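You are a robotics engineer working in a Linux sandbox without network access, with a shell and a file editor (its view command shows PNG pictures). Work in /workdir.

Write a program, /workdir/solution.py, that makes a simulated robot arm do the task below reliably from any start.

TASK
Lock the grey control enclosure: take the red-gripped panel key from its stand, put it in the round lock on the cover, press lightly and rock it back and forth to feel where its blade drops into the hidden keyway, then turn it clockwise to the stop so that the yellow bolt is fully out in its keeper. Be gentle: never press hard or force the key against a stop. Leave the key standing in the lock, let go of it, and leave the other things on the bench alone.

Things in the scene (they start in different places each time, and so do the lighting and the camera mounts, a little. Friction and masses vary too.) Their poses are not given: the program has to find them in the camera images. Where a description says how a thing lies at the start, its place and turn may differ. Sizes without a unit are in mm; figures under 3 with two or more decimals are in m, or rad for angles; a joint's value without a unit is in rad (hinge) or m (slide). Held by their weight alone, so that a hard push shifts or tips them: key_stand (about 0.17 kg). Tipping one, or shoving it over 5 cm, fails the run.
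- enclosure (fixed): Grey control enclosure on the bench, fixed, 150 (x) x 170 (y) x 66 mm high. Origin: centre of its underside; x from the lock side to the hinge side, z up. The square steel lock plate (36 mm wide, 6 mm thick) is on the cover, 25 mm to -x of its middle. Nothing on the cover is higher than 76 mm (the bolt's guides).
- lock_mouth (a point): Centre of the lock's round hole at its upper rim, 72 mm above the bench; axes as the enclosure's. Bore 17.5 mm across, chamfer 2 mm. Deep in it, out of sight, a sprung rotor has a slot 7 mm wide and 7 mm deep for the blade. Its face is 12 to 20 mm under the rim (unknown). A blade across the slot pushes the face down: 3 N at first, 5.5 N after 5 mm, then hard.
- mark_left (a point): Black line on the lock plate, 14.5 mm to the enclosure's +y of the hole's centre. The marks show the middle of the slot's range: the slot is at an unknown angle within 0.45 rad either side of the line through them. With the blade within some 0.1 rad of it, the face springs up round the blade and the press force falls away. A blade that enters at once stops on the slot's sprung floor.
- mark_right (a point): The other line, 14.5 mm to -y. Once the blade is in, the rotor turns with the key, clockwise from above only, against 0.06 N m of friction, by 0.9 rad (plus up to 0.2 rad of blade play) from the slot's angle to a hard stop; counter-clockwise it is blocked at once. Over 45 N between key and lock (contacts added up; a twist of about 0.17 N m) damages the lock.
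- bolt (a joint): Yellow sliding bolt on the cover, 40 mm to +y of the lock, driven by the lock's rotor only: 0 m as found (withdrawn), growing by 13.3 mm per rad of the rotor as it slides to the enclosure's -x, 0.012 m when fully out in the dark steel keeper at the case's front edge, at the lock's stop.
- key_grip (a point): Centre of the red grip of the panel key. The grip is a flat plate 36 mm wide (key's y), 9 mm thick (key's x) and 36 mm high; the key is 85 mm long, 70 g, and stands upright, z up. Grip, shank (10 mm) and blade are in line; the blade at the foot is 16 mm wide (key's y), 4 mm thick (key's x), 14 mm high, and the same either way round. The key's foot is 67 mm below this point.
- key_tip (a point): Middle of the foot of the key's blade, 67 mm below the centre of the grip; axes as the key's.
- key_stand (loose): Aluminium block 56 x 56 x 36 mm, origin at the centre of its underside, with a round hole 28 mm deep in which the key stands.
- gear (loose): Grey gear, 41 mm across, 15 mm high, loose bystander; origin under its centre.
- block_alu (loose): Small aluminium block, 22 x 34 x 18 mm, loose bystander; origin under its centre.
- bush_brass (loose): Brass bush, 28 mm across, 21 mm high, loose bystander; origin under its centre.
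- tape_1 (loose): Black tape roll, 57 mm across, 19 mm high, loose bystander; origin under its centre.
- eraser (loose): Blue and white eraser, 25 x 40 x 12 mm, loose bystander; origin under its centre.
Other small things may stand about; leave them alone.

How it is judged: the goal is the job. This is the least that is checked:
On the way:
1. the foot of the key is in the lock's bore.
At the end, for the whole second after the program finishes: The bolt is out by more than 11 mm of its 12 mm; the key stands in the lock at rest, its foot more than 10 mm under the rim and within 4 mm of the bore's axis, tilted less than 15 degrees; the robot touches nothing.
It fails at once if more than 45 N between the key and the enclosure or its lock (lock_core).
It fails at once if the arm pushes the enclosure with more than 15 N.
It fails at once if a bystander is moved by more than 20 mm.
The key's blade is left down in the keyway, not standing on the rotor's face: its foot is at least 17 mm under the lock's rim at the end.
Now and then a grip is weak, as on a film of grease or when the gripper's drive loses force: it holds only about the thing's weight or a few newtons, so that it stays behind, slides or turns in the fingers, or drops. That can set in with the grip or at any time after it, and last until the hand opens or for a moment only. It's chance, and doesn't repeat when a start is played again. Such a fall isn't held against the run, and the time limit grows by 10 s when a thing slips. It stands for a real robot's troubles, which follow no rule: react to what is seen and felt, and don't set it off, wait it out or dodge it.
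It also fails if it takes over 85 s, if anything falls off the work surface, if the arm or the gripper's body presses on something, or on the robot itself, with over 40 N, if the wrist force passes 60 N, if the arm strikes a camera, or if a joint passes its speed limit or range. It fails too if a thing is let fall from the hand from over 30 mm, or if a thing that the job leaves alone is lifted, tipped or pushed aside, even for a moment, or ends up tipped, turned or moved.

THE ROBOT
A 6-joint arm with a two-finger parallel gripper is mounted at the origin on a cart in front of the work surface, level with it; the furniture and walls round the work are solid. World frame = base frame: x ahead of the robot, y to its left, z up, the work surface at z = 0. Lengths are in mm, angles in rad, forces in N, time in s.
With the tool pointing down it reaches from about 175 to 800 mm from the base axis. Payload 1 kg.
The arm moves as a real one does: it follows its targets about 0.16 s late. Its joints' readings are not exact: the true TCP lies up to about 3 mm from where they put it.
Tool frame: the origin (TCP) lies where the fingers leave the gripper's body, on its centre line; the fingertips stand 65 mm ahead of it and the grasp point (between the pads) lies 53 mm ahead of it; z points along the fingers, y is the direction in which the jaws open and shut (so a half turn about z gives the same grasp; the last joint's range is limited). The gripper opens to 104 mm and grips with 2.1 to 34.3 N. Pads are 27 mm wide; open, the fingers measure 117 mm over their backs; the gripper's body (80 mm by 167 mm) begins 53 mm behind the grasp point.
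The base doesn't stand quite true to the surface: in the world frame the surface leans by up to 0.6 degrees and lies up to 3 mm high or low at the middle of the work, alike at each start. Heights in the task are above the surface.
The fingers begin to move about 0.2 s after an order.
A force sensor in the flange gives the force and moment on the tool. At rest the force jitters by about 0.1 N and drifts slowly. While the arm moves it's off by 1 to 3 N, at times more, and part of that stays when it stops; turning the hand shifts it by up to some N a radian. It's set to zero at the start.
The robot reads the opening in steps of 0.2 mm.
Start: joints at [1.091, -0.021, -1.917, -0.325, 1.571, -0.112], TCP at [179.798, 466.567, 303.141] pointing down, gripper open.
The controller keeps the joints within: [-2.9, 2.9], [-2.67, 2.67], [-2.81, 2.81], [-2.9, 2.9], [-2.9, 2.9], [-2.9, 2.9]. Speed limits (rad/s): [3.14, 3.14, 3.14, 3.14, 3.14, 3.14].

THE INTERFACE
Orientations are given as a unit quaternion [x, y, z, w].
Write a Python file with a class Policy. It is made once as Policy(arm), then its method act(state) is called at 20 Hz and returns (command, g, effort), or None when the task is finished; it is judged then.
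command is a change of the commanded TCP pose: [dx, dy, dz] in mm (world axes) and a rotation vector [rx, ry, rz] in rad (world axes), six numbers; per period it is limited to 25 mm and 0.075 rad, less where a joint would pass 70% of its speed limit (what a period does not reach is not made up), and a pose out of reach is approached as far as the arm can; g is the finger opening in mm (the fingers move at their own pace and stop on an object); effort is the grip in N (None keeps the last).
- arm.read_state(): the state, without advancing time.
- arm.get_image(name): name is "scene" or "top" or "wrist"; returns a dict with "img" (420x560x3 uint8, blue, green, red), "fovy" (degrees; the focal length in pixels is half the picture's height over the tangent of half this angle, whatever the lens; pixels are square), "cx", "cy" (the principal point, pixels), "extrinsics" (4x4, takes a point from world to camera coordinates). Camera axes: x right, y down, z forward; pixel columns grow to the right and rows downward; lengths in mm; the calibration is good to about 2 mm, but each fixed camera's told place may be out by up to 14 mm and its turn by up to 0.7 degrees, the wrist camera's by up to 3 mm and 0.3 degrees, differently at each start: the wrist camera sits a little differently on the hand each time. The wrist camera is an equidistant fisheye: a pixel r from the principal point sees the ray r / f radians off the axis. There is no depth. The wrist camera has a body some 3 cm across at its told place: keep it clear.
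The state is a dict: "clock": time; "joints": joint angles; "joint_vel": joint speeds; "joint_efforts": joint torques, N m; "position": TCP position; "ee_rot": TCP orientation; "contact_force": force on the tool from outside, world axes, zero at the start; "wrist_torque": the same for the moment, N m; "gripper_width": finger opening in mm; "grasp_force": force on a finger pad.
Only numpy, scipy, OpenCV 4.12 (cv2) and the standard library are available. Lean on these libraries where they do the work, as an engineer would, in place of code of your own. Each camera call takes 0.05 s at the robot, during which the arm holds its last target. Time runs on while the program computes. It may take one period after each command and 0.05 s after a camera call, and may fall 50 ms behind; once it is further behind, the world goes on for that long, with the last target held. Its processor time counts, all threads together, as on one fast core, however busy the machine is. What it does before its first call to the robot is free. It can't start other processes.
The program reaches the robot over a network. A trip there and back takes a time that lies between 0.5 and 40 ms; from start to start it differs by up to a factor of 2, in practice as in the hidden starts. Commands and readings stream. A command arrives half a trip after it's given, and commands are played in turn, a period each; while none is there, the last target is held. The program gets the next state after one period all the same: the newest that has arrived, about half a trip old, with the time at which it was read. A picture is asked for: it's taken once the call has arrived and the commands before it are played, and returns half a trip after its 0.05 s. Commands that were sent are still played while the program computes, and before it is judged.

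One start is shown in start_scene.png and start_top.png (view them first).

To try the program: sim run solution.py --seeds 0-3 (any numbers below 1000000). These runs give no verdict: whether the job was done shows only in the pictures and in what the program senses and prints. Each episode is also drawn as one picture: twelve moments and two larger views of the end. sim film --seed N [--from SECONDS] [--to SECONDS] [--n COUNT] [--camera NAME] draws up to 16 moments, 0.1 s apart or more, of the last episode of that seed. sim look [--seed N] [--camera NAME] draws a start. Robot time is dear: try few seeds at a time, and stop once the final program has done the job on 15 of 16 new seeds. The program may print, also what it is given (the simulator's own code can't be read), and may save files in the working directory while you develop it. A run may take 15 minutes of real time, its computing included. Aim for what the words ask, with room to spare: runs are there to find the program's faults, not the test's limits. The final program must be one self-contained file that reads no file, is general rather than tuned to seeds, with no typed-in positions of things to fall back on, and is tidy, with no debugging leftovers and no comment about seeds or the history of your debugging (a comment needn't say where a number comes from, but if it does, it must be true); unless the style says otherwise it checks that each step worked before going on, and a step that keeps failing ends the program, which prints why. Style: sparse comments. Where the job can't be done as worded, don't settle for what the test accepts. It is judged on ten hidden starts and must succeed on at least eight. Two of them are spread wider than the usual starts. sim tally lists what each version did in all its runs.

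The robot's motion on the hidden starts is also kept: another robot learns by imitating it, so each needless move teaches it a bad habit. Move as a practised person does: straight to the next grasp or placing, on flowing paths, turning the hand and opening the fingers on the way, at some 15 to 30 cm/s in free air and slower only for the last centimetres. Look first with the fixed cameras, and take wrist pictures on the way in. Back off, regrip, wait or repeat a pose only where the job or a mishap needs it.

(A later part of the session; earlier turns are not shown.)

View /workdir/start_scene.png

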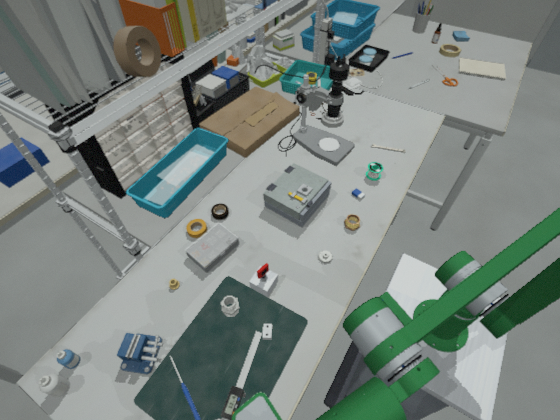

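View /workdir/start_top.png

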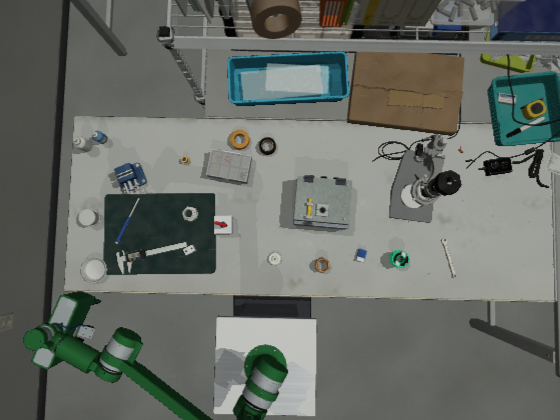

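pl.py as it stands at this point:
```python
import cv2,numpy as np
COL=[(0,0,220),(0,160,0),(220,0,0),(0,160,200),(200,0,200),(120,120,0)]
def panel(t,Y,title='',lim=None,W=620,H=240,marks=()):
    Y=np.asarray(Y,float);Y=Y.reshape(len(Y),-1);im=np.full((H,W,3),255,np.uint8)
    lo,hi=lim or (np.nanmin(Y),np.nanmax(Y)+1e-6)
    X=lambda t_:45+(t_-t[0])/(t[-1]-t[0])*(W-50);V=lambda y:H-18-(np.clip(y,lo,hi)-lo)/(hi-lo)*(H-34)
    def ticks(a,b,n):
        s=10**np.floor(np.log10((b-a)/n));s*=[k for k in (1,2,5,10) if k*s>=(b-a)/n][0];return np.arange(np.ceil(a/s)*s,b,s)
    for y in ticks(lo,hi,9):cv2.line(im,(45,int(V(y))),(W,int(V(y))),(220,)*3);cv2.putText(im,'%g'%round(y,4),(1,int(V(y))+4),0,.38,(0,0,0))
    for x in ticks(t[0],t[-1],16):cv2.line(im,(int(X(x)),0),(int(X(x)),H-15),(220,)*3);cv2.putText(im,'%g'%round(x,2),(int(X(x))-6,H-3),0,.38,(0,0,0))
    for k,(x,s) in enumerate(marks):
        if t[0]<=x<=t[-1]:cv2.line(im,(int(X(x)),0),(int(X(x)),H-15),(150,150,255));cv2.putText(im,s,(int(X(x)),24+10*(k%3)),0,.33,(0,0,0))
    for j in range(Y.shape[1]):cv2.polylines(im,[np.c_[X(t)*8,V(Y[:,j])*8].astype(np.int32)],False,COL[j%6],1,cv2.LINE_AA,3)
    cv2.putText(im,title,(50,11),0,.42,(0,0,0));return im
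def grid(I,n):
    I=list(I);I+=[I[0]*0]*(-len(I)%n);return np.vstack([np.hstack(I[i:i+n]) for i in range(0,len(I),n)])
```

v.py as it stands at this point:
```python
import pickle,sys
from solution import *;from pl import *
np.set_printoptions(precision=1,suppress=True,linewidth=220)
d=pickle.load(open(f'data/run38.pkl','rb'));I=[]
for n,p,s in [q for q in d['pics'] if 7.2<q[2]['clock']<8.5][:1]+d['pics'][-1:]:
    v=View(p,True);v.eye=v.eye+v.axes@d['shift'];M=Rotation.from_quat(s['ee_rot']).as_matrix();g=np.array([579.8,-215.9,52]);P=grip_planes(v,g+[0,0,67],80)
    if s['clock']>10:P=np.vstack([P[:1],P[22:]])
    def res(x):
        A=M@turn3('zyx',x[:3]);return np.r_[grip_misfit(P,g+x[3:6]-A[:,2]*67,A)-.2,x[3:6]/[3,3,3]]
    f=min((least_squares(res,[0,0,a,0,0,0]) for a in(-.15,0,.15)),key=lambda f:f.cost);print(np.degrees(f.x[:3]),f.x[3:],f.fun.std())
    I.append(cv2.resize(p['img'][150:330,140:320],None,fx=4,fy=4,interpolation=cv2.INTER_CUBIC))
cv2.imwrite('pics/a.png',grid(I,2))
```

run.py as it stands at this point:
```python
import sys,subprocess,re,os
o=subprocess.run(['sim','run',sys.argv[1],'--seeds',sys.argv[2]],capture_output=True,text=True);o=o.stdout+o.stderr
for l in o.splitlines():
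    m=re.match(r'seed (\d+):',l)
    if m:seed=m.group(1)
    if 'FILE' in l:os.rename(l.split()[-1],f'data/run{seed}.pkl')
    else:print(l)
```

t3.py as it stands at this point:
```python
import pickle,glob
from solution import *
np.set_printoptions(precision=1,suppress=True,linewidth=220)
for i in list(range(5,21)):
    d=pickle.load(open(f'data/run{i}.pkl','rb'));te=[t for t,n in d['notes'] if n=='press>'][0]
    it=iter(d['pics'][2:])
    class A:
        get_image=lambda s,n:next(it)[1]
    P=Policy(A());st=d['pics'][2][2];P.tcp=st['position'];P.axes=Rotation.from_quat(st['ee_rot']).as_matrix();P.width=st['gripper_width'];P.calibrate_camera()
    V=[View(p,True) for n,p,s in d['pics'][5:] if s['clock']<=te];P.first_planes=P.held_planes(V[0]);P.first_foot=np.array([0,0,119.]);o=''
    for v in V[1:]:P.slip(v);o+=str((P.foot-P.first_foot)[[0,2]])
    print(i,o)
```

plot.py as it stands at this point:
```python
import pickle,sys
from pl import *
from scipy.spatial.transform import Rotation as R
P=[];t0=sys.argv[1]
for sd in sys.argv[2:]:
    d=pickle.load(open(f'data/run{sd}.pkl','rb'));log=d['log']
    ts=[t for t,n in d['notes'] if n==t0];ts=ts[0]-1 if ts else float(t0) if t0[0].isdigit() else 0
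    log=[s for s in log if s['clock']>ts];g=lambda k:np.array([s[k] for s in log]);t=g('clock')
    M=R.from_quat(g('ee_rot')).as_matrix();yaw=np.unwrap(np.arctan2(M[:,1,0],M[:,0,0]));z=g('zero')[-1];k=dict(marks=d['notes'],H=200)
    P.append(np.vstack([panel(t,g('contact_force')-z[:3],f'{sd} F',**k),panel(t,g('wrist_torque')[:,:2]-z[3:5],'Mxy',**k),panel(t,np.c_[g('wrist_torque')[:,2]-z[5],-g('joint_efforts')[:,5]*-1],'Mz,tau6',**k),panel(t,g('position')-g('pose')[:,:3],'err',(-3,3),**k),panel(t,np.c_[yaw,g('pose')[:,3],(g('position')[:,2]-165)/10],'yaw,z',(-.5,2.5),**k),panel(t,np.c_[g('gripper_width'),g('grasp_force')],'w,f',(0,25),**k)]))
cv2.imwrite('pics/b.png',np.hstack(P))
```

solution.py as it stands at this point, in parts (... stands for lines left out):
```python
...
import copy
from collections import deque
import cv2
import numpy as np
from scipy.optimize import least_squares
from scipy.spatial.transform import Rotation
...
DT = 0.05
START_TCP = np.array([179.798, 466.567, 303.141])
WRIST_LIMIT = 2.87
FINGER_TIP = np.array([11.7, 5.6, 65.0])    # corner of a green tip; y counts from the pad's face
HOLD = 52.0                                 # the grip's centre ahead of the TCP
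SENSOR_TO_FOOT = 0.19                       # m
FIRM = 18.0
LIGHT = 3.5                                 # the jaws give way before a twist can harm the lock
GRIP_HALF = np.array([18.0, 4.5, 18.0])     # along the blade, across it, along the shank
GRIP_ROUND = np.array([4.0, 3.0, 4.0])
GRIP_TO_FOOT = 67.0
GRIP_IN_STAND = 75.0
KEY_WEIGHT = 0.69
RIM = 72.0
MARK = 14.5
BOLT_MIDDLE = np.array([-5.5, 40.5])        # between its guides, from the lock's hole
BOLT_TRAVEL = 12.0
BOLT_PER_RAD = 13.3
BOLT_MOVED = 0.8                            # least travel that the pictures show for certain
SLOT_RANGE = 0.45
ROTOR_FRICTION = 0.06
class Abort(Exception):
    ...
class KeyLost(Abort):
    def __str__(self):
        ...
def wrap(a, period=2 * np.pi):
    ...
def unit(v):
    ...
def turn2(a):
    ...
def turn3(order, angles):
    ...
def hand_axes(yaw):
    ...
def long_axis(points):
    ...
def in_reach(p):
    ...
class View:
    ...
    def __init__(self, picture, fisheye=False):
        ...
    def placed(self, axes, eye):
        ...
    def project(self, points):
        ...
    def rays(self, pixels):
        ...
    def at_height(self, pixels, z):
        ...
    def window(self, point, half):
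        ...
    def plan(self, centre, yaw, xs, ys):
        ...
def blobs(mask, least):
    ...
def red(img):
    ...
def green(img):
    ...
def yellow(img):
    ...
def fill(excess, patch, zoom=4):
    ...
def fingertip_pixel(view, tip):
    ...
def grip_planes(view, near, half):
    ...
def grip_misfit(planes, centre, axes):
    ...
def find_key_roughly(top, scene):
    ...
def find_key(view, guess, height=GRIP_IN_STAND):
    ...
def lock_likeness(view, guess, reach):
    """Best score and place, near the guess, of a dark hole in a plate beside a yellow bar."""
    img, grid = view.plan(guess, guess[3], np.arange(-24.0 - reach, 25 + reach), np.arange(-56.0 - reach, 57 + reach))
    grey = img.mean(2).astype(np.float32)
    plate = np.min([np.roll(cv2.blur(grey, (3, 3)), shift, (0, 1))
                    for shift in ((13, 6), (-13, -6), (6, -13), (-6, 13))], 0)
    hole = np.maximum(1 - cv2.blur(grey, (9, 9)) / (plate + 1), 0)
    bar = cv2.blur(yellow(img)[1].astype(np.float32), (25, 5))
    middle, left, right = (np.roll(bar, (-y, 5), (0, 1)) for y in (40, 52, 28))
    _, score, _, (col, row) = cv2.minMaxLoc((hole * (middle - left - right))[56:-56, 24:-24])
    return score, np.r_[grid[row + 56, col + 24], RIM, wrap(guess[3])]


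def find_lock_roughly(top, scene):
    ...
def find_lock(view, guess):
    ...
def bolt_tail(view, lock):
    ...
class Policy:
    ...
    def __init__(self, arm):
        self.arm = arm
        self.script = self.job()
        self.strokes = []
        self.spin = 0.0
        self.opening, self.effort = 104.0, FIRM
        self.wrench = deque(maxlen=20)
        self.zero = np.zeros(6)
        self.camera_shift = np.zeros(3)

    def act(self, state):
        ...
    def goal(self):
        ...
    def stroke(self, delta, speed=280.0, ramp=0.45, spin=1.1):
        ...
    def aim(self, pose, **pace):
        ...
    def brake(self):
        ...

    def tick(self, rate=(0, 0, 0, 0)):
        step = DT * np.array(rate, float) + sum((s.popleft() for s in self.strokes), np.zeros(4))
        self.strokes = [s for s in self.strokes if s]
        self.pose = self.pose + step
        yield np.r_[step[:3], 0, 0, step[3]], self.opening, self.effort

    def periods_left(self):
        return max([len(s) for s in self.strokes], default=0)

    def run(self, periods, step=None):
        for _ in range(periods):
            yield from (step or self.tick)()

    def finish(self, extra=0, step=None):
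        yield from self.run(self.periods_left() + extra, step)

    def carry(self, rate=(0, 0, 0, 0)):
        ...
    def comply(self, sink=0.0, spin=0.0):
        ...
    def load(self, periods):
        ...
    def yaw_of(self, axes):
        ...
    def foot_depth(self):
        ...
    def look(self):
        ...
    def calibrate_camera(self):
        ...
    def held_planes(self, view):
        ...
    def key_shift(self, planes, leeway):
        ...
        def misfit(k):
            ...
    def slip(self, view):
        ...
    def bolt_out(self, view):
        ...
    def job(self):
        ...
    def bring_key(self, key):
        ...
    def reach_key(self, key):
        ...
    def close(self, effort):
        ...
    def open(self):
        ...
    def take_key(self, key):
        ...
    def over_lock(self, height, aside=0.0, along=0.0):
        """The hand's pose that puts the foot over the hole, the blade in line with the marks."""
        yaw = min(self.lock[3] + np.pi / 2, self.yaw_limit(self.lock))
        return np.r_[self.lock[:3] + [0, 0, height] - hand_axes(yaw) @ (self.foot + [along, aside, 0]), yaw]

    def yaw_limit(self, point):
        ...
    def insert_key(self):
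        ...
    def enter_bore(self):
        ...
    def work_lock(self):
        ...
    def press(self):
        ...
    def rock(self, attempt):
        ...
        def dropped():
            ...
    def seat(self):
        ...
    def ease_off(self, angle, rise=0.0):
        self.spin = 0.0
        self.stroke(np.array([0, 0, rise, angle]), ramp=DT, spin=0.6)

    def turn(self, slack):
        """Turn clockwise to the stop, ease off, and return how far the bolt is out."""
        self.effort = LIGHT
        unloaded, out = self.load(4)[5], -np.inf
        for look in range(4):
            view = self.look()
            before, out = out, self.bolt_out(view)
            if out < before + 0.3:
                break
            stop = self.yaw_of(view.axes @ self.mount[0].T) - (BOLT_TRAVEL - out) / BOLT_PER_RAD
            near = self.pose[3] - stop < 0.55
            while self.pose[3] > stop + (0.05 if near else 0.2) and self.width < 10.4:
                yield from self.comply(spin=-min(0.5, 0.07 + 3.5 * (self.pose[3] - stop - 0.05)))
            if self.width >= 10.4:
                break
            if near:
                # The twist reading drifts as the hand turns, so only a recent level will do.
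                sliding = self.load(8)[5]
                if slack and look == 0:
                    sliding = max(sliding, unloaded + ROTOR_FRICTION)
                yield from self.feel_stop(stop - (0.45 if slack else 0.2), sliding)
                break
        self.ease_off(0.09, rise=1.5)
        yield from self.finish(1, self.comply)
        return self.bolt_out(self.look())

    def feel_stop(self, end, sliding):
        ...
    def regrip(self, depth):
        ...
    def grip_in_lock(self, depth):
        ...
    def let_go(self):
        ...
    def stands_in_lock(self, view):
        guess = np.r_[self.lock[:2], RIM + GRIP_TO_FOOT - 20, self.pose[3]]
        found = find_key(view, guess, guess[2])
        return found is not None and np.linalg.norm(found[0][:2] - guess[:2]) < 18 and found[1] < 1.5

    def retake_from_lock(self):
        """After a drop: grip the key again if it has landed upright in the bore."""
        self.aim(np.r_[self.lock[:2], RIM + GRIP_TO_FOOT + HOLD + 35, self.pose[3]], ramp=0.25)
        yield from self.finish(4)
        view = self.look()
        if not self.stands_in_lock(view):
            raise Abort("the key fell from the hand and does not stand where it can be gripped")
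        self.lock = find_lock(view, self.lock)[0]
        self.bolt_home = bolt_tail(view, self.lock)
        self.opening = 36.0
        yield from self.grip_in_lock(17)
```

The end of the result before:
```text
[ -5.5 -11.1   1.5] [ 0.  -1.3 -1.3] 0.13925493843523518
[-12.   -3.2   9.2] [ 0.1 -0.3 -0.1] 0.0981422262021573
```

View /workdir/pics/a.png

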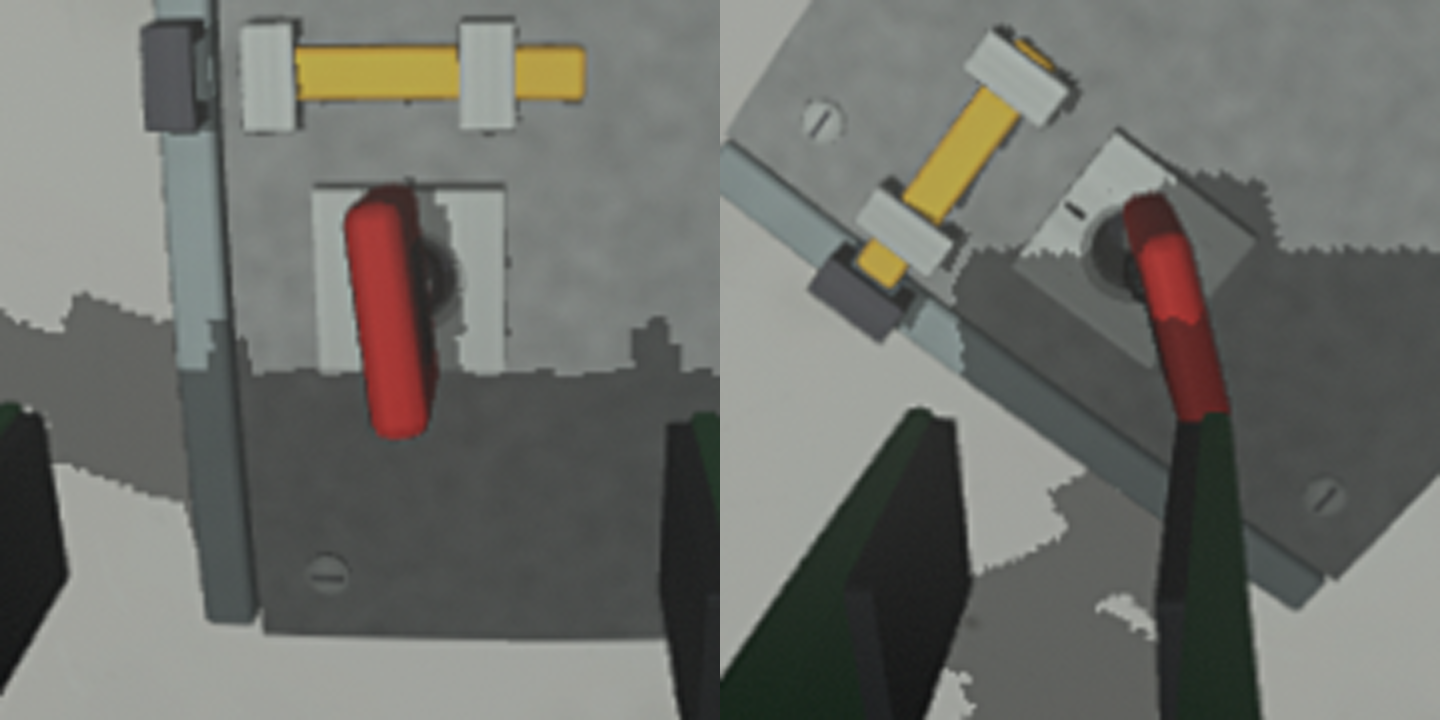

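```bash
cd /workdir; python3 - <<'E'
s=open('solution.py').read()
def rep(a,b):
    global s
    assert s.count(a)==1,a
    s=s.replace(a,b)
rep('''    img, grid = view.plan(guess, guess[3], np.arange(-24.0 - reach, 25 + reach), np.arange(-56.0 - reach, 57 + reach))
''','''    xs, ys = (np.arange(-half - reach, half + reach + 1.0) for half in (24, 56))
    img, grid = view.plan(guess, guess[3], xs, ys)
''')
rep("self.opening = 36.0","self.opening = 56.0");rep("found[1] < 1.5","found[1] < 2.0")
rep("for look in range(4):","for leg in range(4):");rep("slack and look == 0","slack and leg == 0")
rep('''    def periods_left(self):
        return max([len(s) for s in self.strokes], default=0)

''','')
rep("self.run(self.periods_left() + extra, step)","self.run(max(map(len, self.strokes), default=0) + extra, step)")
open('solution.py','w').write(s)
E
cat > v.py <<'E'
import pickle
from pl import *
P=[]
for i in (21,25):
    d=pickle.load(open(f'data/run{i}.pkl','rb'));L=d['log'];g=lambda k:np.array([s[k] for s in L]);t=g('clock');v=np.gradient(g('position'),t,axis=0)
    P.append(panel(t,np.c_[np.linalg.norm(v,axis=1),v[:,2],g('joint_vel')[:,5]*100,g('gripper_width')],'speed vz q6 w',W=1700,H=400,marks=d['notes']))
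cv2.imwrite('pics/b.png',np.vstack(P))
E
python3 v.py; sed -n 1,135p solution.py
```

View /workdir/pics/b.png

```text
"""Lock the control enclosure with the red panel key. Units: mm, rad, N, N m, s."""
import copy
from collections import deque

import cv2
import numpy as np
from scipy.optimize import least_squares
from scipy.spatial.transform import Rotation

cv2.setNumThreads(1)

DT = 0.05
START_TCP = np.array([179.798, 466.567, 303.141])
WRIST_LIMIT = 2.87
FINGER_TIP = np.array([11.7, 5.6, 65.0])    # corner of a green tip; y counts from the pad's face
HOLD = 52.0                                 # the grip's centre ahead of the TCP
SENSOR_TO_FOOT = 0.19                       # m
FIRM = 18.0
LIGHT = 3.5                                 # the jaws give way before a twist can harm the lock

GRIP_HALF = np.array([18.0, 4.5, 18.0])     # along the blade, across it, along the shank
GRIP_ROUND = np.array([4.0, 3.0, 4.0])
GRIP_TO_FOOT = 67.0
GRIP_IN_STAND = 75.0
KEY_WEIGHT = 0.69
RIM = 72.0
MARK = 14.5
BOLT_MIDDLE = np.array([-5.5, 40.5])        # between its guides, from the lock's hole
BOLT_TRAVEL = 12.0
BOLT_PER_RAD = 13.3
BOLT_MOVED = 0.8                            # least travel that the pictures show for certain
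SLOT_RANGE = 0.45
ROTOR_FRICTION = 0.06


class Abort(Exception):
    pass


class KeyLost(Abort):
    def __str__(self):
        return "the key is not in the hand"


def wrap(a, period=2 * np.pi):
    return (a + period / 2) % period - period / 2


def unit(v):
    return v / np.linalg.norm(v, axis=-1, keepdims=True)


def turn2(a):
    return np.array([[np.cos(a), -np.sin(a)], [np.sin(a), np.cos(a)]])


def turn3(order, angles):
    return Rotation.from_euler(order, angles).as_matrix()


def hand_axes(yaw):
    return turn3("xz", [np.pi, yaw])


def long_axis(points):
    along = np.linalg.svd(points - points.mean(0), full_matrices=False)[2][0]
    return np.arctan2(along[1], along[0])


def in_reach(p):
    return 175 < np.hypot(p[0], p[1]) < 800 and p[0] > 150


class View:
    """A picture and the pose of its camera."""

    def __init__(self, picture, fisheye=False):
        glare = np.percentile(picture["img"][::4, ::4], 0.5)
        self.img = cv2.subtract(picture["img"], (0.8 * glare,) * 3)
        self.fisheye = fisheye
        self.f = self.img.shape[0] / 2 / np.tan(np.radians(picture["fovy"]) / 2)
        self.c = np.array([picture["cx"], picture["cy"]])
        pose = np.linalg.inv(picture["extrinsics"])
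        self.axes, self.eye = pose[:3, :3], pose[:3, 3]

    def placed(self, axes, eye):
        other = copy.copy(self)
        other.axes, other.eye = axes, eye
        return other

    def project(self, points):
        q = (points - self.eye) @ self.axes
        if self.fisheye:
            r = np.hypot(q[..., 0], q[..., 1]) + 1e-9
            scale = np.arctan2(r, q[..., 2]) / r
        else:
            scale = 1 / q[..., 2]
        return self.c + self.f * q[..., :2] * scale[..., None]

    def rays(self, pixels):
        x = (np.atleast_2d(pixels) - self.c) / self.f
        r = np.linalg.norm(x, axis=1, keepdims=True) + 1e-9
        angle = r if self.fisheye else np.arctan(r)
        return np.hstack([x / r * np.sin(angle), np.cos(angle)]) @ self.axes.T

    def at_height(self, pixels, z):
        d = self.rays(pixels)
        return self.eye + d * ((z - self.eye[2]) / d[:, 2:])

    def window(self, point, half):
        size = np.array(self.img.shape[1::-1])
        corner = np.clip(self.project(point).astype(int) - half, 0, size - 2 * half)
        return self.img[corner[1]:corner[1] + 2 * half, corner[0]:corner[0] + 2 * half], corner

    def plan(self, centre, yaw, xs, ys):
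        """The picture resampled on a level grid, and that grid; columns follow xs, rows ys."""
        grid = np.stack(np.meshgrid(xs, ys), -1) @ turn2(yaw).T + centre[:2]
        pixels = self.project(np.dstack([grid, np.full(grid.shape[:2], centre[2])]))
        return cv2.remap(self.img, pixels.astype(np.float32), None, cv2.INTER_LINEAR), grid


def blobs(mask, least):
    """Pixel coordinates of each connected patch, largest first."""
    _, labels, stats, _ = cv2.connectedComponentsWithStats(mask.astype(np.uint8))
    found = []
    for i in 1 + np.argsort(-stats[1:, 4]):
        x, y, w, h, area = stats[i]
        if area >= least:
            found.append(np.argwhere(labels[y:y + h, x:x + w] == i)[:, ::-1] + [x, y])
    return found


def red(img):
    b, g, r = cv2.split(img.astype(np.float32))
    excess = r - np.maximum(b, g)
```

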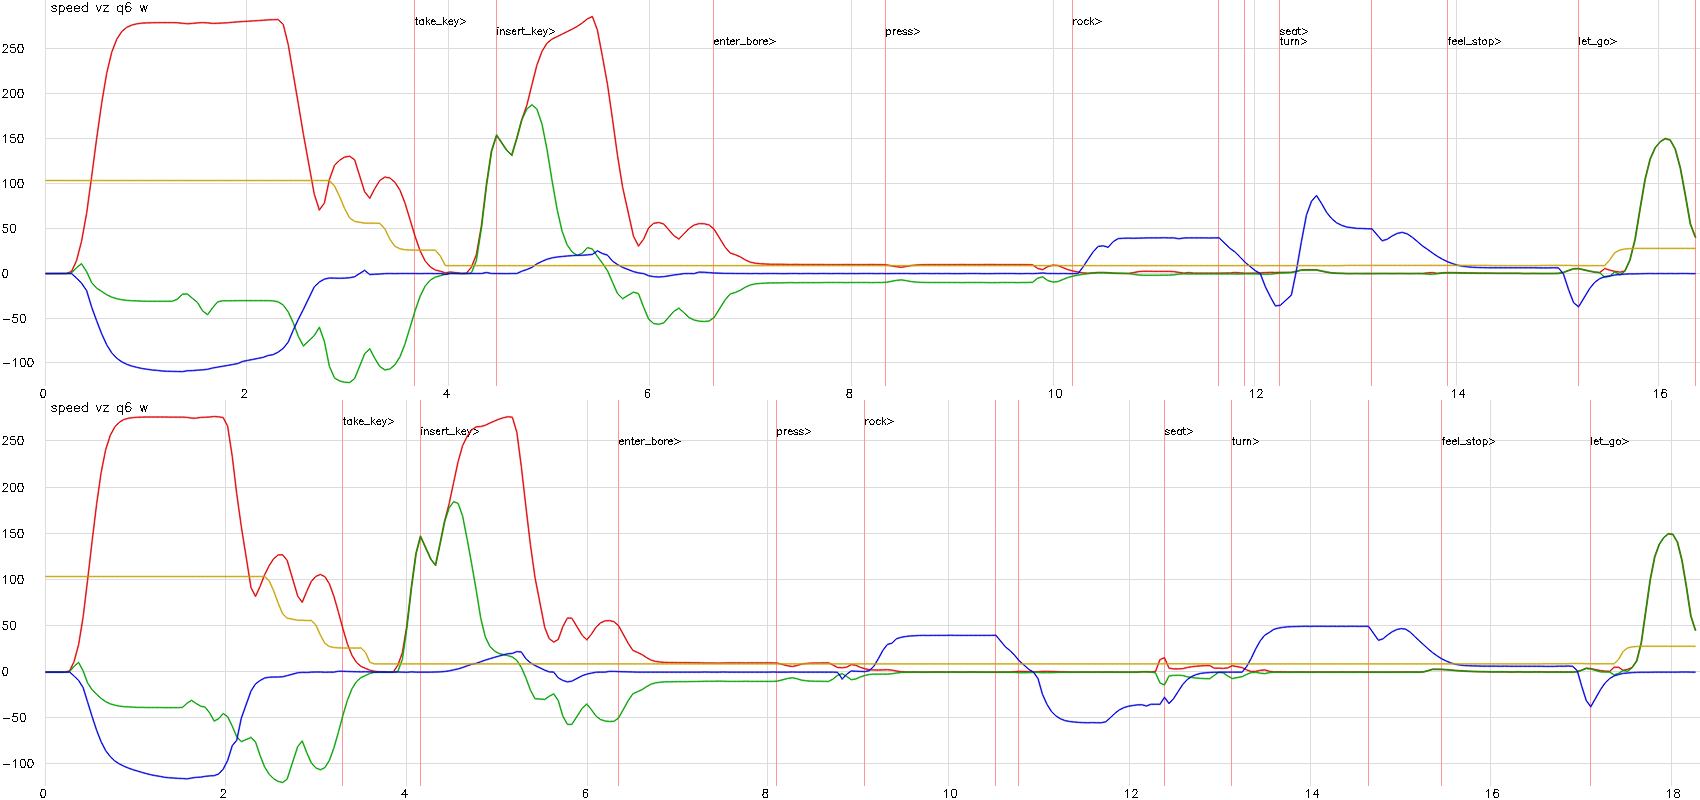

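```bash
cd /workdir; md5sum solution.py; sim run solution.py --seeds 1000-1007 | grep -v printed
```

```text
b088cebac32573f421347dcaf0ef9cb8  solution.py
seed 1000: ran (16.9 s)
  peaks (forces smoothed over 0.04 s; joint_speed as a share of its limit): {'wrist_N': 2.64, 'joint_speed': 0.25}
    Locked: the bolt is out and the key stands in the lock.
seed 1001: ran (17.46 s)
  peaks (forces smoothed over 0.04 s; joint_speed as a share of its limit): {'wrist_N': 3.37, 'joint_speed': 0.28}
    Locked: the bolt is out and the key stands in the lock.
seed 1002: ran (21.01 s)
  peaks (forces smoothed over 0.04 s; joint_speed as a share of its limit): {'wrist_N': 7.06, 'joint_speed': 0.34}
    The key did not go in; lifting it for another look.
    The key makes no headway; gripping it again.
    Stopped: the key is not in the hand
seed 1003: ran (16.96 s)
  peaks (forces smoothed over 0.04 s; joint_speed as a share of its limit): {'wrist_N': 2.89, 'joint_speed': 0.37}
    Locked: the bolt is out and the key stands in the lock.
seed 1004: ran (17.71 s)
  peaks (forces smoothed over 0.04 s; joint_speed as a share of its limit): {'wrist_N': 2.9, 'joint_speed': 0.19}
    Locked: the bolt is out and the key stands in the lock.
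seed 1005: ran (20.12 s)
  peaks (forces smoothed over 0.04 s; joint_speed as a share of its limit): {'wrist_N': 3.03, 'joint_speed': 0.34}
    Locked: the bolt is out and the key stands in the lock.
seed 1006: ran (17.12 s)
  peaks (forces smoothed over 0.04 s; joint_speed as a share of its limit): {'wrist_N': 3.39, 'joint_speed': 0.31}
    Locked: the bolt is out and the key stands in the lock.
seed 1007: ran (22.24 s)
  peaks (forces smoothed over 0.04 s; joint_speed as a share of its limit): {'wrist_N': 5.44, 'joint_speed': 0.24}
    The key makes no headway; gripping it again.
    Locked: the bolt is out and the key stands in the lock.
seed 1000 drawn, picture: /workdir/pics/film_69_1000.png
seed 1001 drawn, picture: /workdir/pics/film_69_1001.png
seed 1002 drawn, picture: /workdir/pics/film_69_1002.png
seed 1003 drawn, picture: /workdir/pics/film_69_1003.png
seed 1004 drawn, picture: /workdir/pics/film_69_1004.png
seed 1005 drawn, picture: /workdir/pics/film_69_1005.png
seed 1006 drawn, picture: /workdir/pics/film_69_1006.png
seed 1007 drawn, picture: /workdir/pics/film_69_1007.png
8 run
```

```bash
cd /workdir; sim film --seed 1002 --from 5 --to 20 --n 16 --camera wrist; cat solution.py dbg.py > dev.py; python3 run.py dev.py 1002,1007 | cut -c1-150; python3 plot.py 'enter_bore>' 1002 1007
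```

```text
picture: /workdir/pics/part_0_1002.png
seed 1002: ran (19.26 s)
  peaks (forces smoothed over 0.04 s; joint_speed as a share of its limit): {'wrist_N': 3.56, 'joint_speed': 0.34}
  printed:
         find_key (array([414.56, 112.44,  73.51,   1.26]), np.float64(0.5088964300512913)) eye [457.73 180.23 315.32]
         find_key (array([413.43, 114.18,  72.77,   1.24]), np.float64(0.22841188932686446)) eye [462.75 176.21 266.15]
    3.17 take_key>
    3.97 insert_key> 46.999 -0.302
         find_lock (array([ 425.77, -116.64,   72.  ,   -0.03]), True) eye [449.01 -27.57 327.34]
         find_lock (array([ 425.63, -115.59,   72.  ,   -0.04]), True) eye [447.72 -37.69 311.78]
    6.13 enter_bore> -16.071 -0.001
    7.88  enter_bore = True
    7.88 press> 7.516 -0.002
    8.94  press = True
    8.94 rock> 15.998 -0.001
    10.39  bolt_out -0.065 yaw -0.504 stop -1.411
    10.64  bolt_out -0.037 yaw -0.57 stop -1.475
    12.54  rock = True
    12.54 seat> 18.073 0.15
    13.29 turn> 21.485 0.209
    13.29  bolt_out -0.056 yaw 0.209 stop -0.697
    14.85  bolt_out 7.273 yaw -0.429 stop -0.784
    15.65 feel_stop> 22.03 -0.72
    16.75  bolt_out 11.824 yaw -0.754 stop -0.768
    16.75  turn = 11.824
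    16.75 let_go> 21.283 -0.754
         find_key (array([ 424.84, -115.4 ,  118.03,    0.81]), np.float64(0.12600253788317922)) eye [496.27 -74.11 319.2 ]
    17.91  bolt_out 11.78 yaw -0.707 stop -0.724
    Locked: the bolt is out and the key stands in the lock.
seed 1007: ran (19.36 s)
  peaks (forces smoothed over 0.04 s; joint_speed as a share of its limit): {'wrist_N': 4.12, 'joint_speed': 0.24}
  printed:
         find_key (array([504.24, 107.78,  72.14,   1.5 ]), np.float64(0.2599867721552133)) eye [522.99 182.12 317.61]
         find_key (array([504.4 , 107.72,  72.24,   1.49]), np.float64(0.24700087154802874)) eye [534.98 179.14 267.99]
    3.39 take_key>
    4.25 insert_key> 49.168 0.094
         find_lock (array([ 510.98, -113.93,   72.  ,   -0.18]), True) eye [545.64 -34.46 330.4 ]
         find_lock (array([ 511.04, -114.07,   72.  ,   -0.18]), True) eye [545.74 -42.76 314.95]
    6.43 enter_bore> -16.508 -0.003
    8.19  enter_bore = True
    8.19 press> 7.374 -0.002
    9.55  press = True
    9.55 rock> 18.705 -0.004
    10.20  rock = True
    10.20 seat> 21.095 -0.179
    11.00 turn> 24.486 -0.401
    11.00  bolt_out 0.266 yaw -0.404 stop -1.286
    12.37  bolt_out 6.904 yaw -1.012 stop -1.395
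    13.22 feel_stop> 25.236 -1.329
    13.57  bolt_out 11.425 yaw -1.315 stop -1.358
    13.57  turn = 11.425
    13.57 seat> 24.346 -1.318
    13.57 turn> 24.346 -1.318
    13.57  bolt_out 11.419 yaw -1.299 stop -1.342
    13.94 feel_stop> 24.113 -1.283
    16.84  bolt_out 12.172 yaw -1.429 stop -1.416
    16.84  turn = 12.172
    16.84 let_go> 21.177 -1.432
         find_key (array([ 511.19, -113.66,  116.02,    0.04]), np.float64(0.295896335778202)) eye [ 587.82 -138.8   321.99]
    18.00  bolt_out 12.172 yaw -1.382 stop -1.369
    Locked: the bolt is out and the key stands in the lock.
seed 1002 drawn, picture: /workdir/pics/film_71_1002.png
seed 1007 drawn, picture: /workdir/pics/film_71_1007.png
2 run
```

View /workdir/pics/part_0_1002.png

View /workdir/pics/film_69_1002.png

View /workdir/pics/b.png

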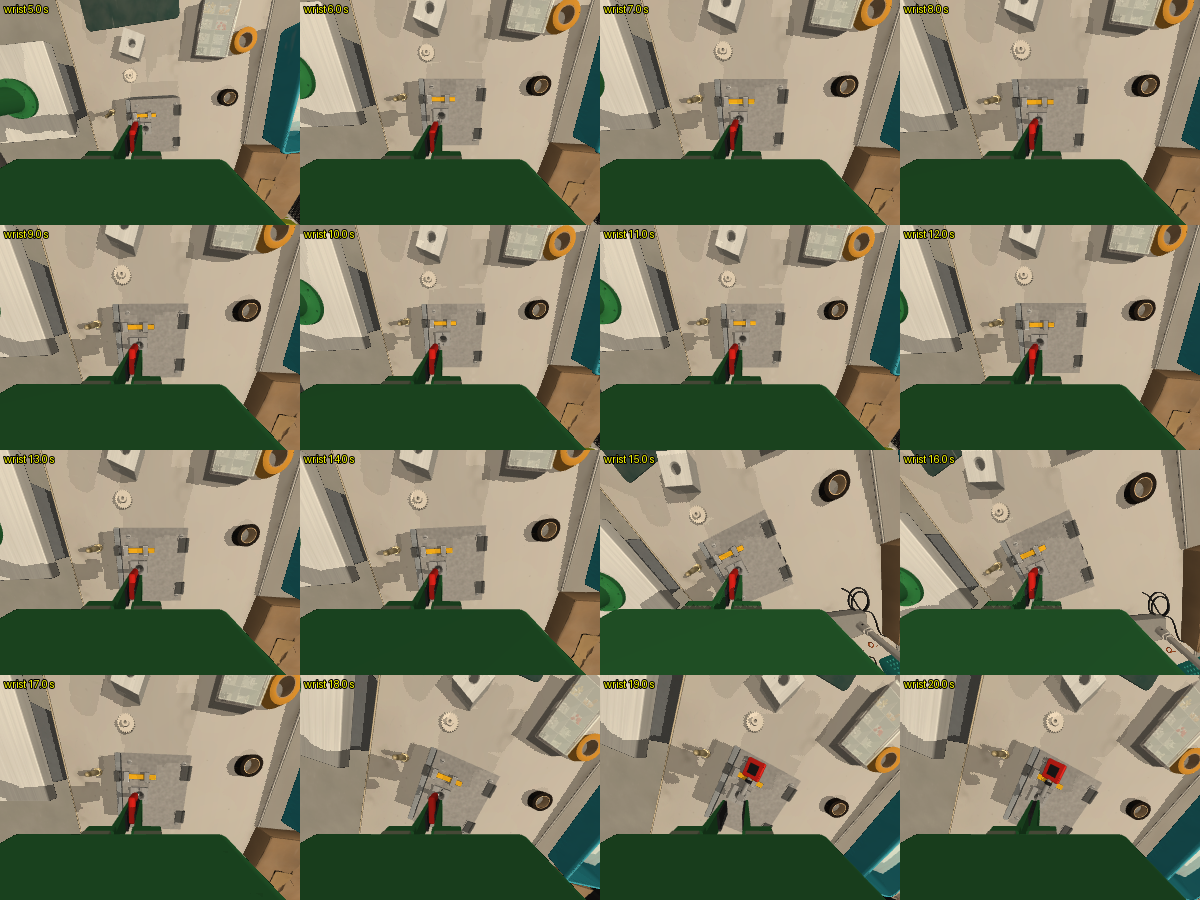

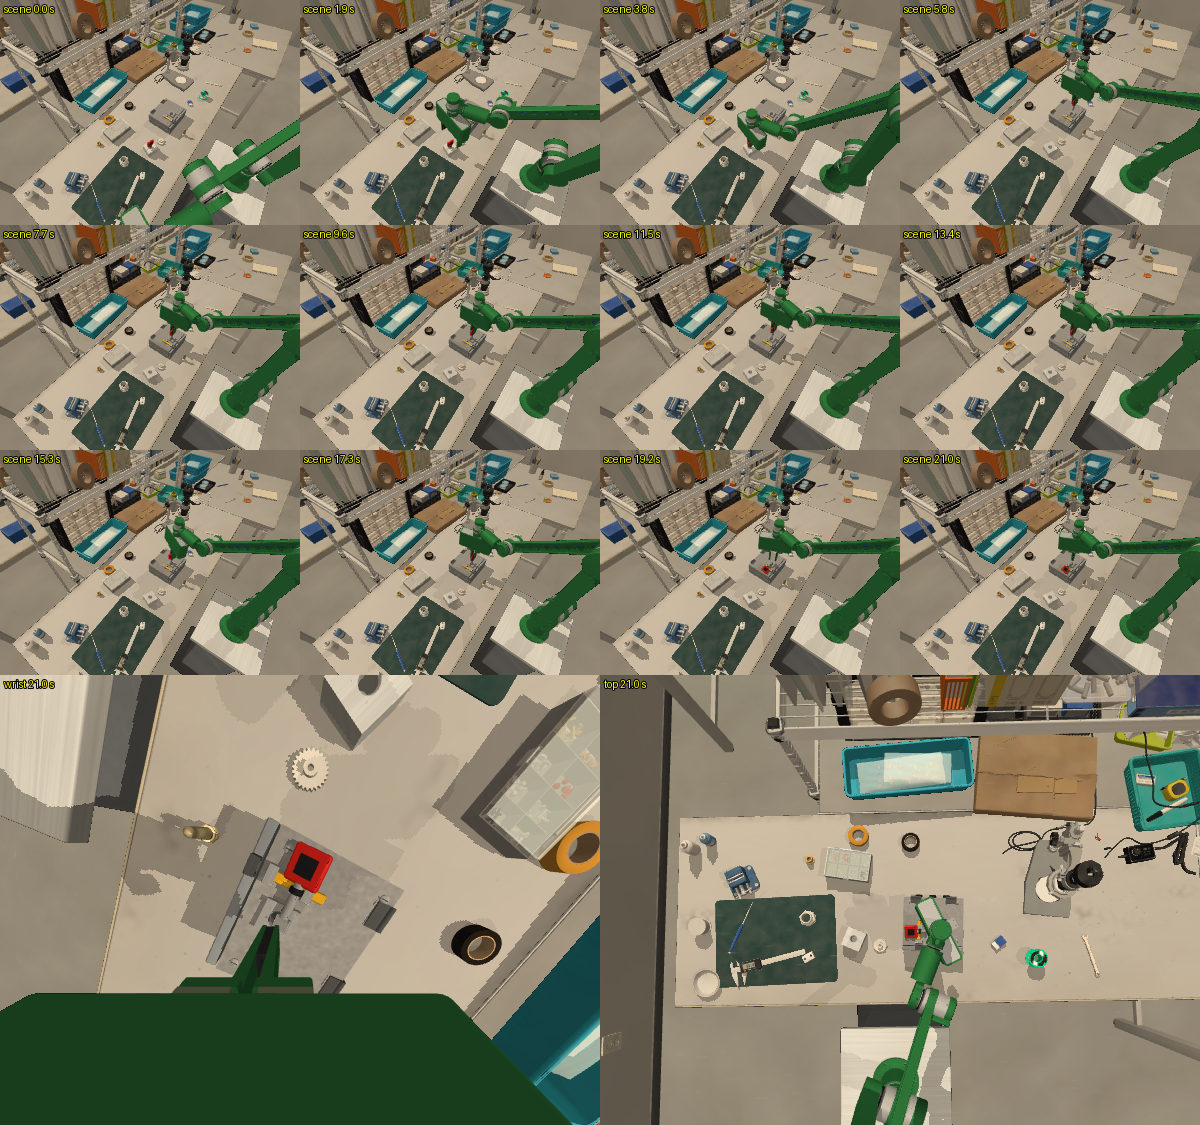

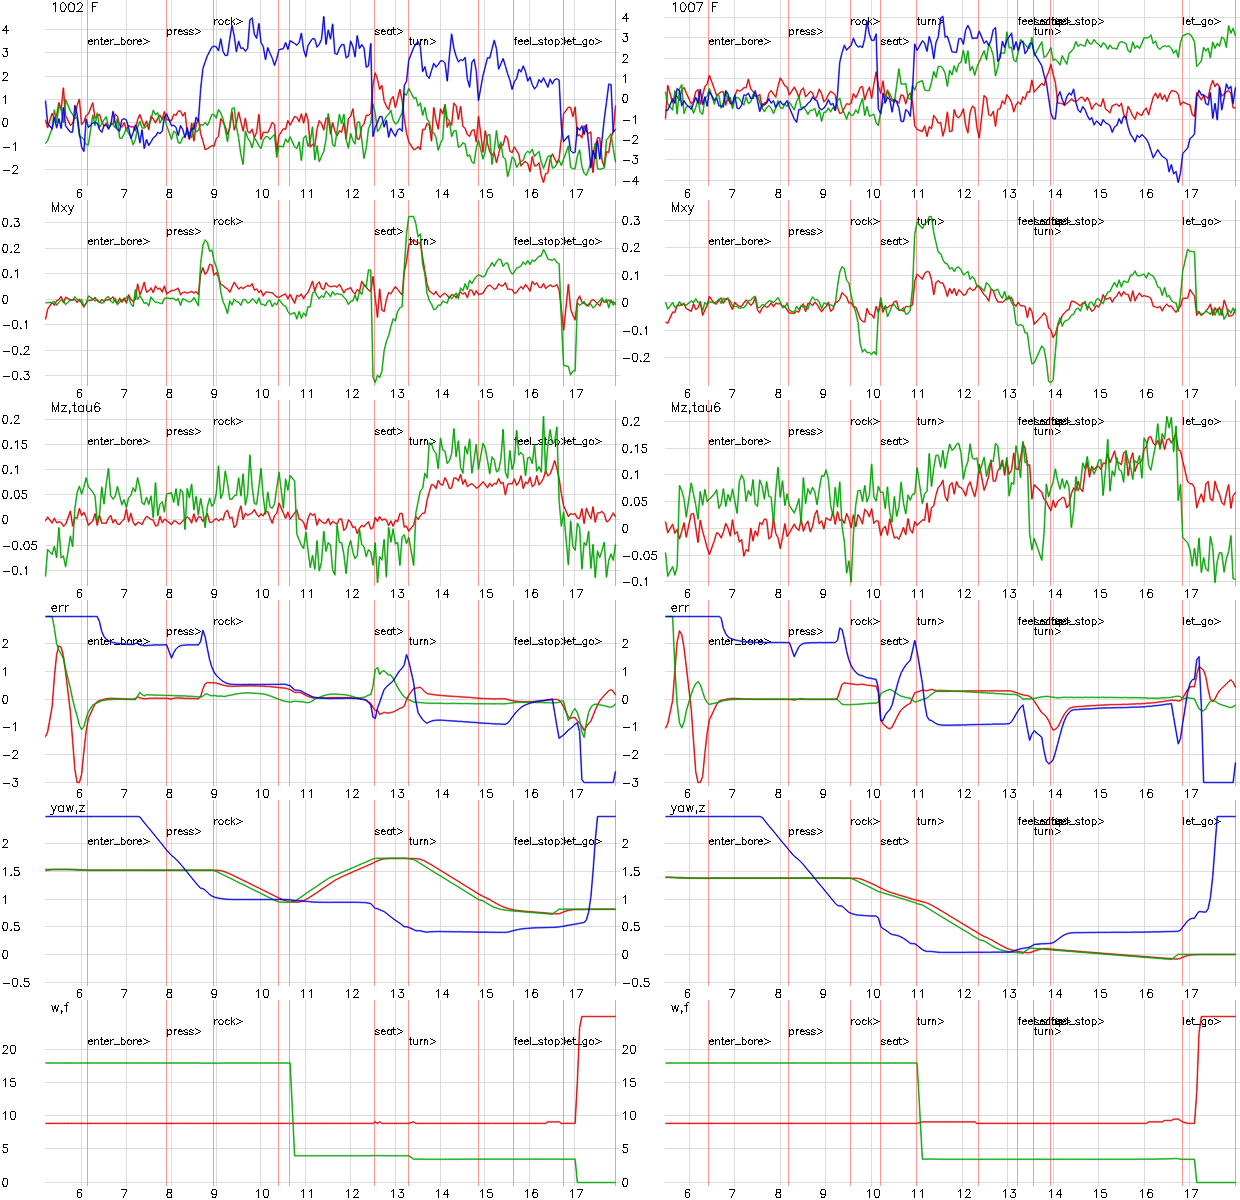

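```bash
cd /workdir; cat > v.py <<'E'
import cv2
from pl import *
a=cv2.imread('pics/part_0_1002.png');I=[]
for k in range(14):
    x,y=k%4*300,k//4*225;I.append(cv2.resize(a[y+95:y+162,x+116:x+156],None,fx=6.6,fy=6.6,interpolation=cv2.INTER_CUBIC))
import subprocess;o=subprocess.run('sim film --seed 1002 --from 5 --to 20 --n 16 --camera wrist',shell=True,capture_output=True,text=True).stdout.split()[-1]
a=cv2.imread(o)
for k in range(7):
    x,y=k%4*300,k//4*225;I.append(cv2.resize(a[y+95:y+162,x+116:x+156],None,fx=6.6,fy=6.6,interpolation=cv2.INTER_CUBIC))
cv2.imwrite('pics/a.png',grid(I,7))
E
cp pics/part_0_1002.png pics/fail1002.png; python3 v.py
```

View /workdir/pics/a.png

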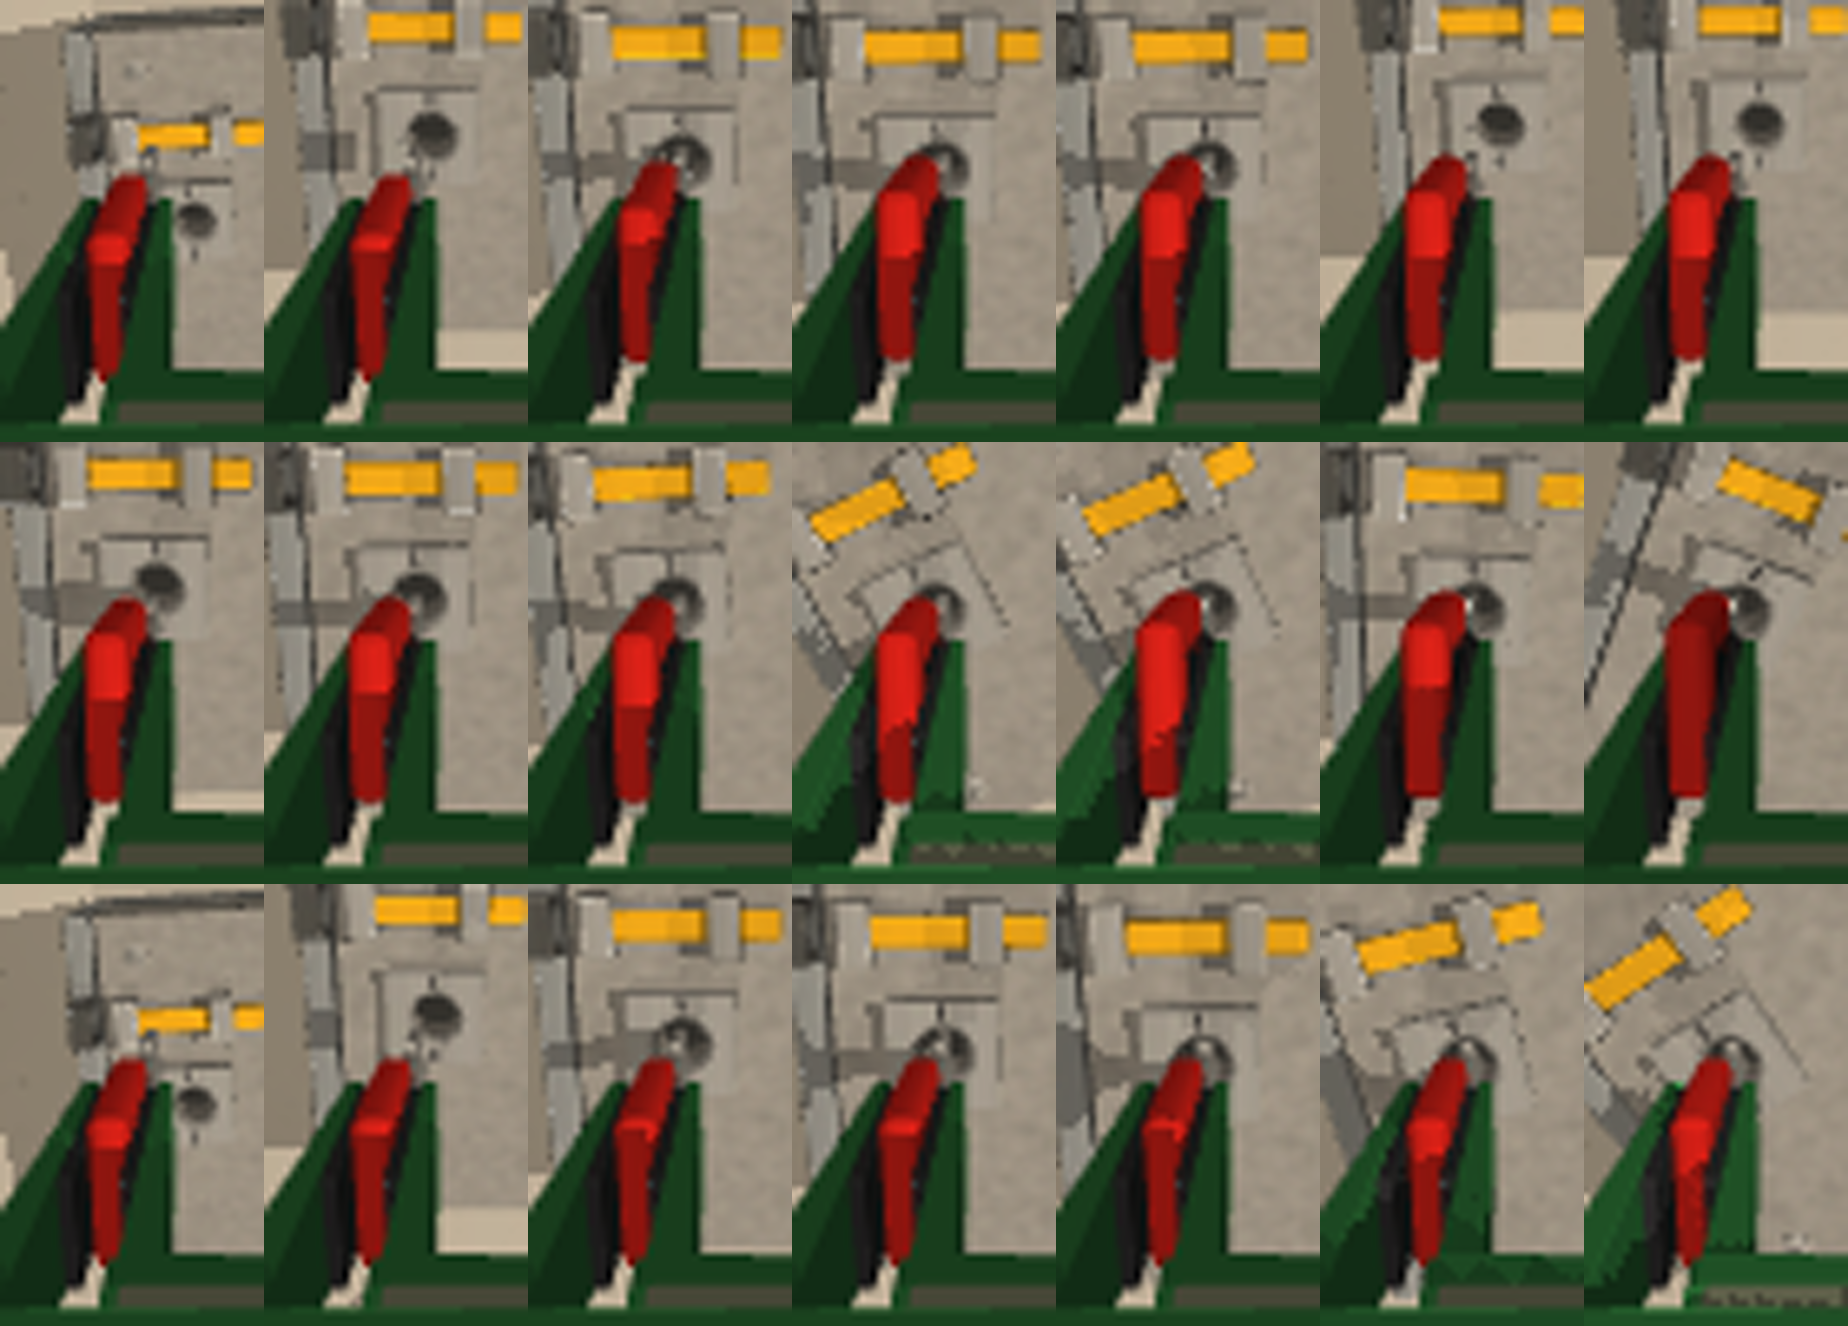

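```bash
cd /workdir; python3 - <<'E'
s=open('solution.py').read()
def rep(a,b):
    global s
    assert s.count(a)==1,a
    s=s.replace(a,b)
rep('''def hand_axes(yaw):
    return turn3("xz", [np.pi, yaw])
''','''def hand_axes(yaw, tilt):
    """The hand in which a key pitched by tilt hangs upright."""
    return turn3("yxz", [-tilt, np.pi, yaw])
''')
rep('''        self.pose = self.pose + step
        yield np.r_[step[:3], 0, 0, step[3]], self.opening, self.effort
''','''        before = hand_axes(self.pose[3], self.tilt)
        self.pose = self.pose + step
        self.tilt += np.clip(self.tilt_goal - self.tilt, -0.025, 0.025)
        swing = Rotation.from_matrix(hand_axes(self.pose[3], self.tilt) @ before.T).as_rotvec()
        yield np.r_[step[:3], swing], self.opening, self.effort
''')
rep("        self.spin = 0.0\n        self.opening","        self.spin = self.tilt = self.tilt_goal = 0.0\n        self.opening")
rep("hand_axes(yaw) @","hand_axes(yaw, self.tilt_goal) @")
open('solution.py','w').write(s)
E
cat > cal.py <<'E'

_Dbg = Policy
class Policy(_Dbg):
    def bring_key(s, key):
        for dx,dz,th in [(0,0,0),(0,8,0),(0,0,.08),(0,0,-.08),(4,6,-.2),(-4,6,.2),(3,-4,-.12),(-2,16,.12),(2,20,-.25),(-3,-6,.1),(0,0,0)]:
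            s.tilt_goal=th; s.aim(np.r_[key[:3]-hand_axes(key[3],th)@[dx,0,HOLD+dz],key[3]],ramp=.3)
            yield from s.finish(7)
            yield from s.close(FIRM)
            s.look(); s.note('truth',(key[:3]-s.tcp)@s.axes)
            yield from s.open()
        raise Abort('done')
E
cat solution.py dbg.py cal.py > devcal.py; python3 run.py devcal.py 40-42 | grep -e seed -e peaks -e Error
```

```text
seed 40: ran (22.92 s)
  peaks (forces smoothed over 0.04 s; joint_speed as a share of its limit): {'wrist_N': 2.27, 'joint_speed': 0.29}
seed 41: ran (22.97 s)
  peaks (forces smoothed over 0.04 s; joint_speed as a share of its limit): {'wrist_N': 1.6, 'joint_speed': 0.21}
seed 42: ran (22.65 s)
  peaks (forces smoothed over 0.04 s; joint_speed as a share of its limit): {'wrist_N': 1.54, 'joint_speed': 0.21}
seed 40 drawn, picture: /workdir/pics/film_74_40.png
seed 41 drawn, picture: /workdir/pics/film_74_41.png
seed 42 drawn, picture: /workdir/pics/film_74_42.png
```

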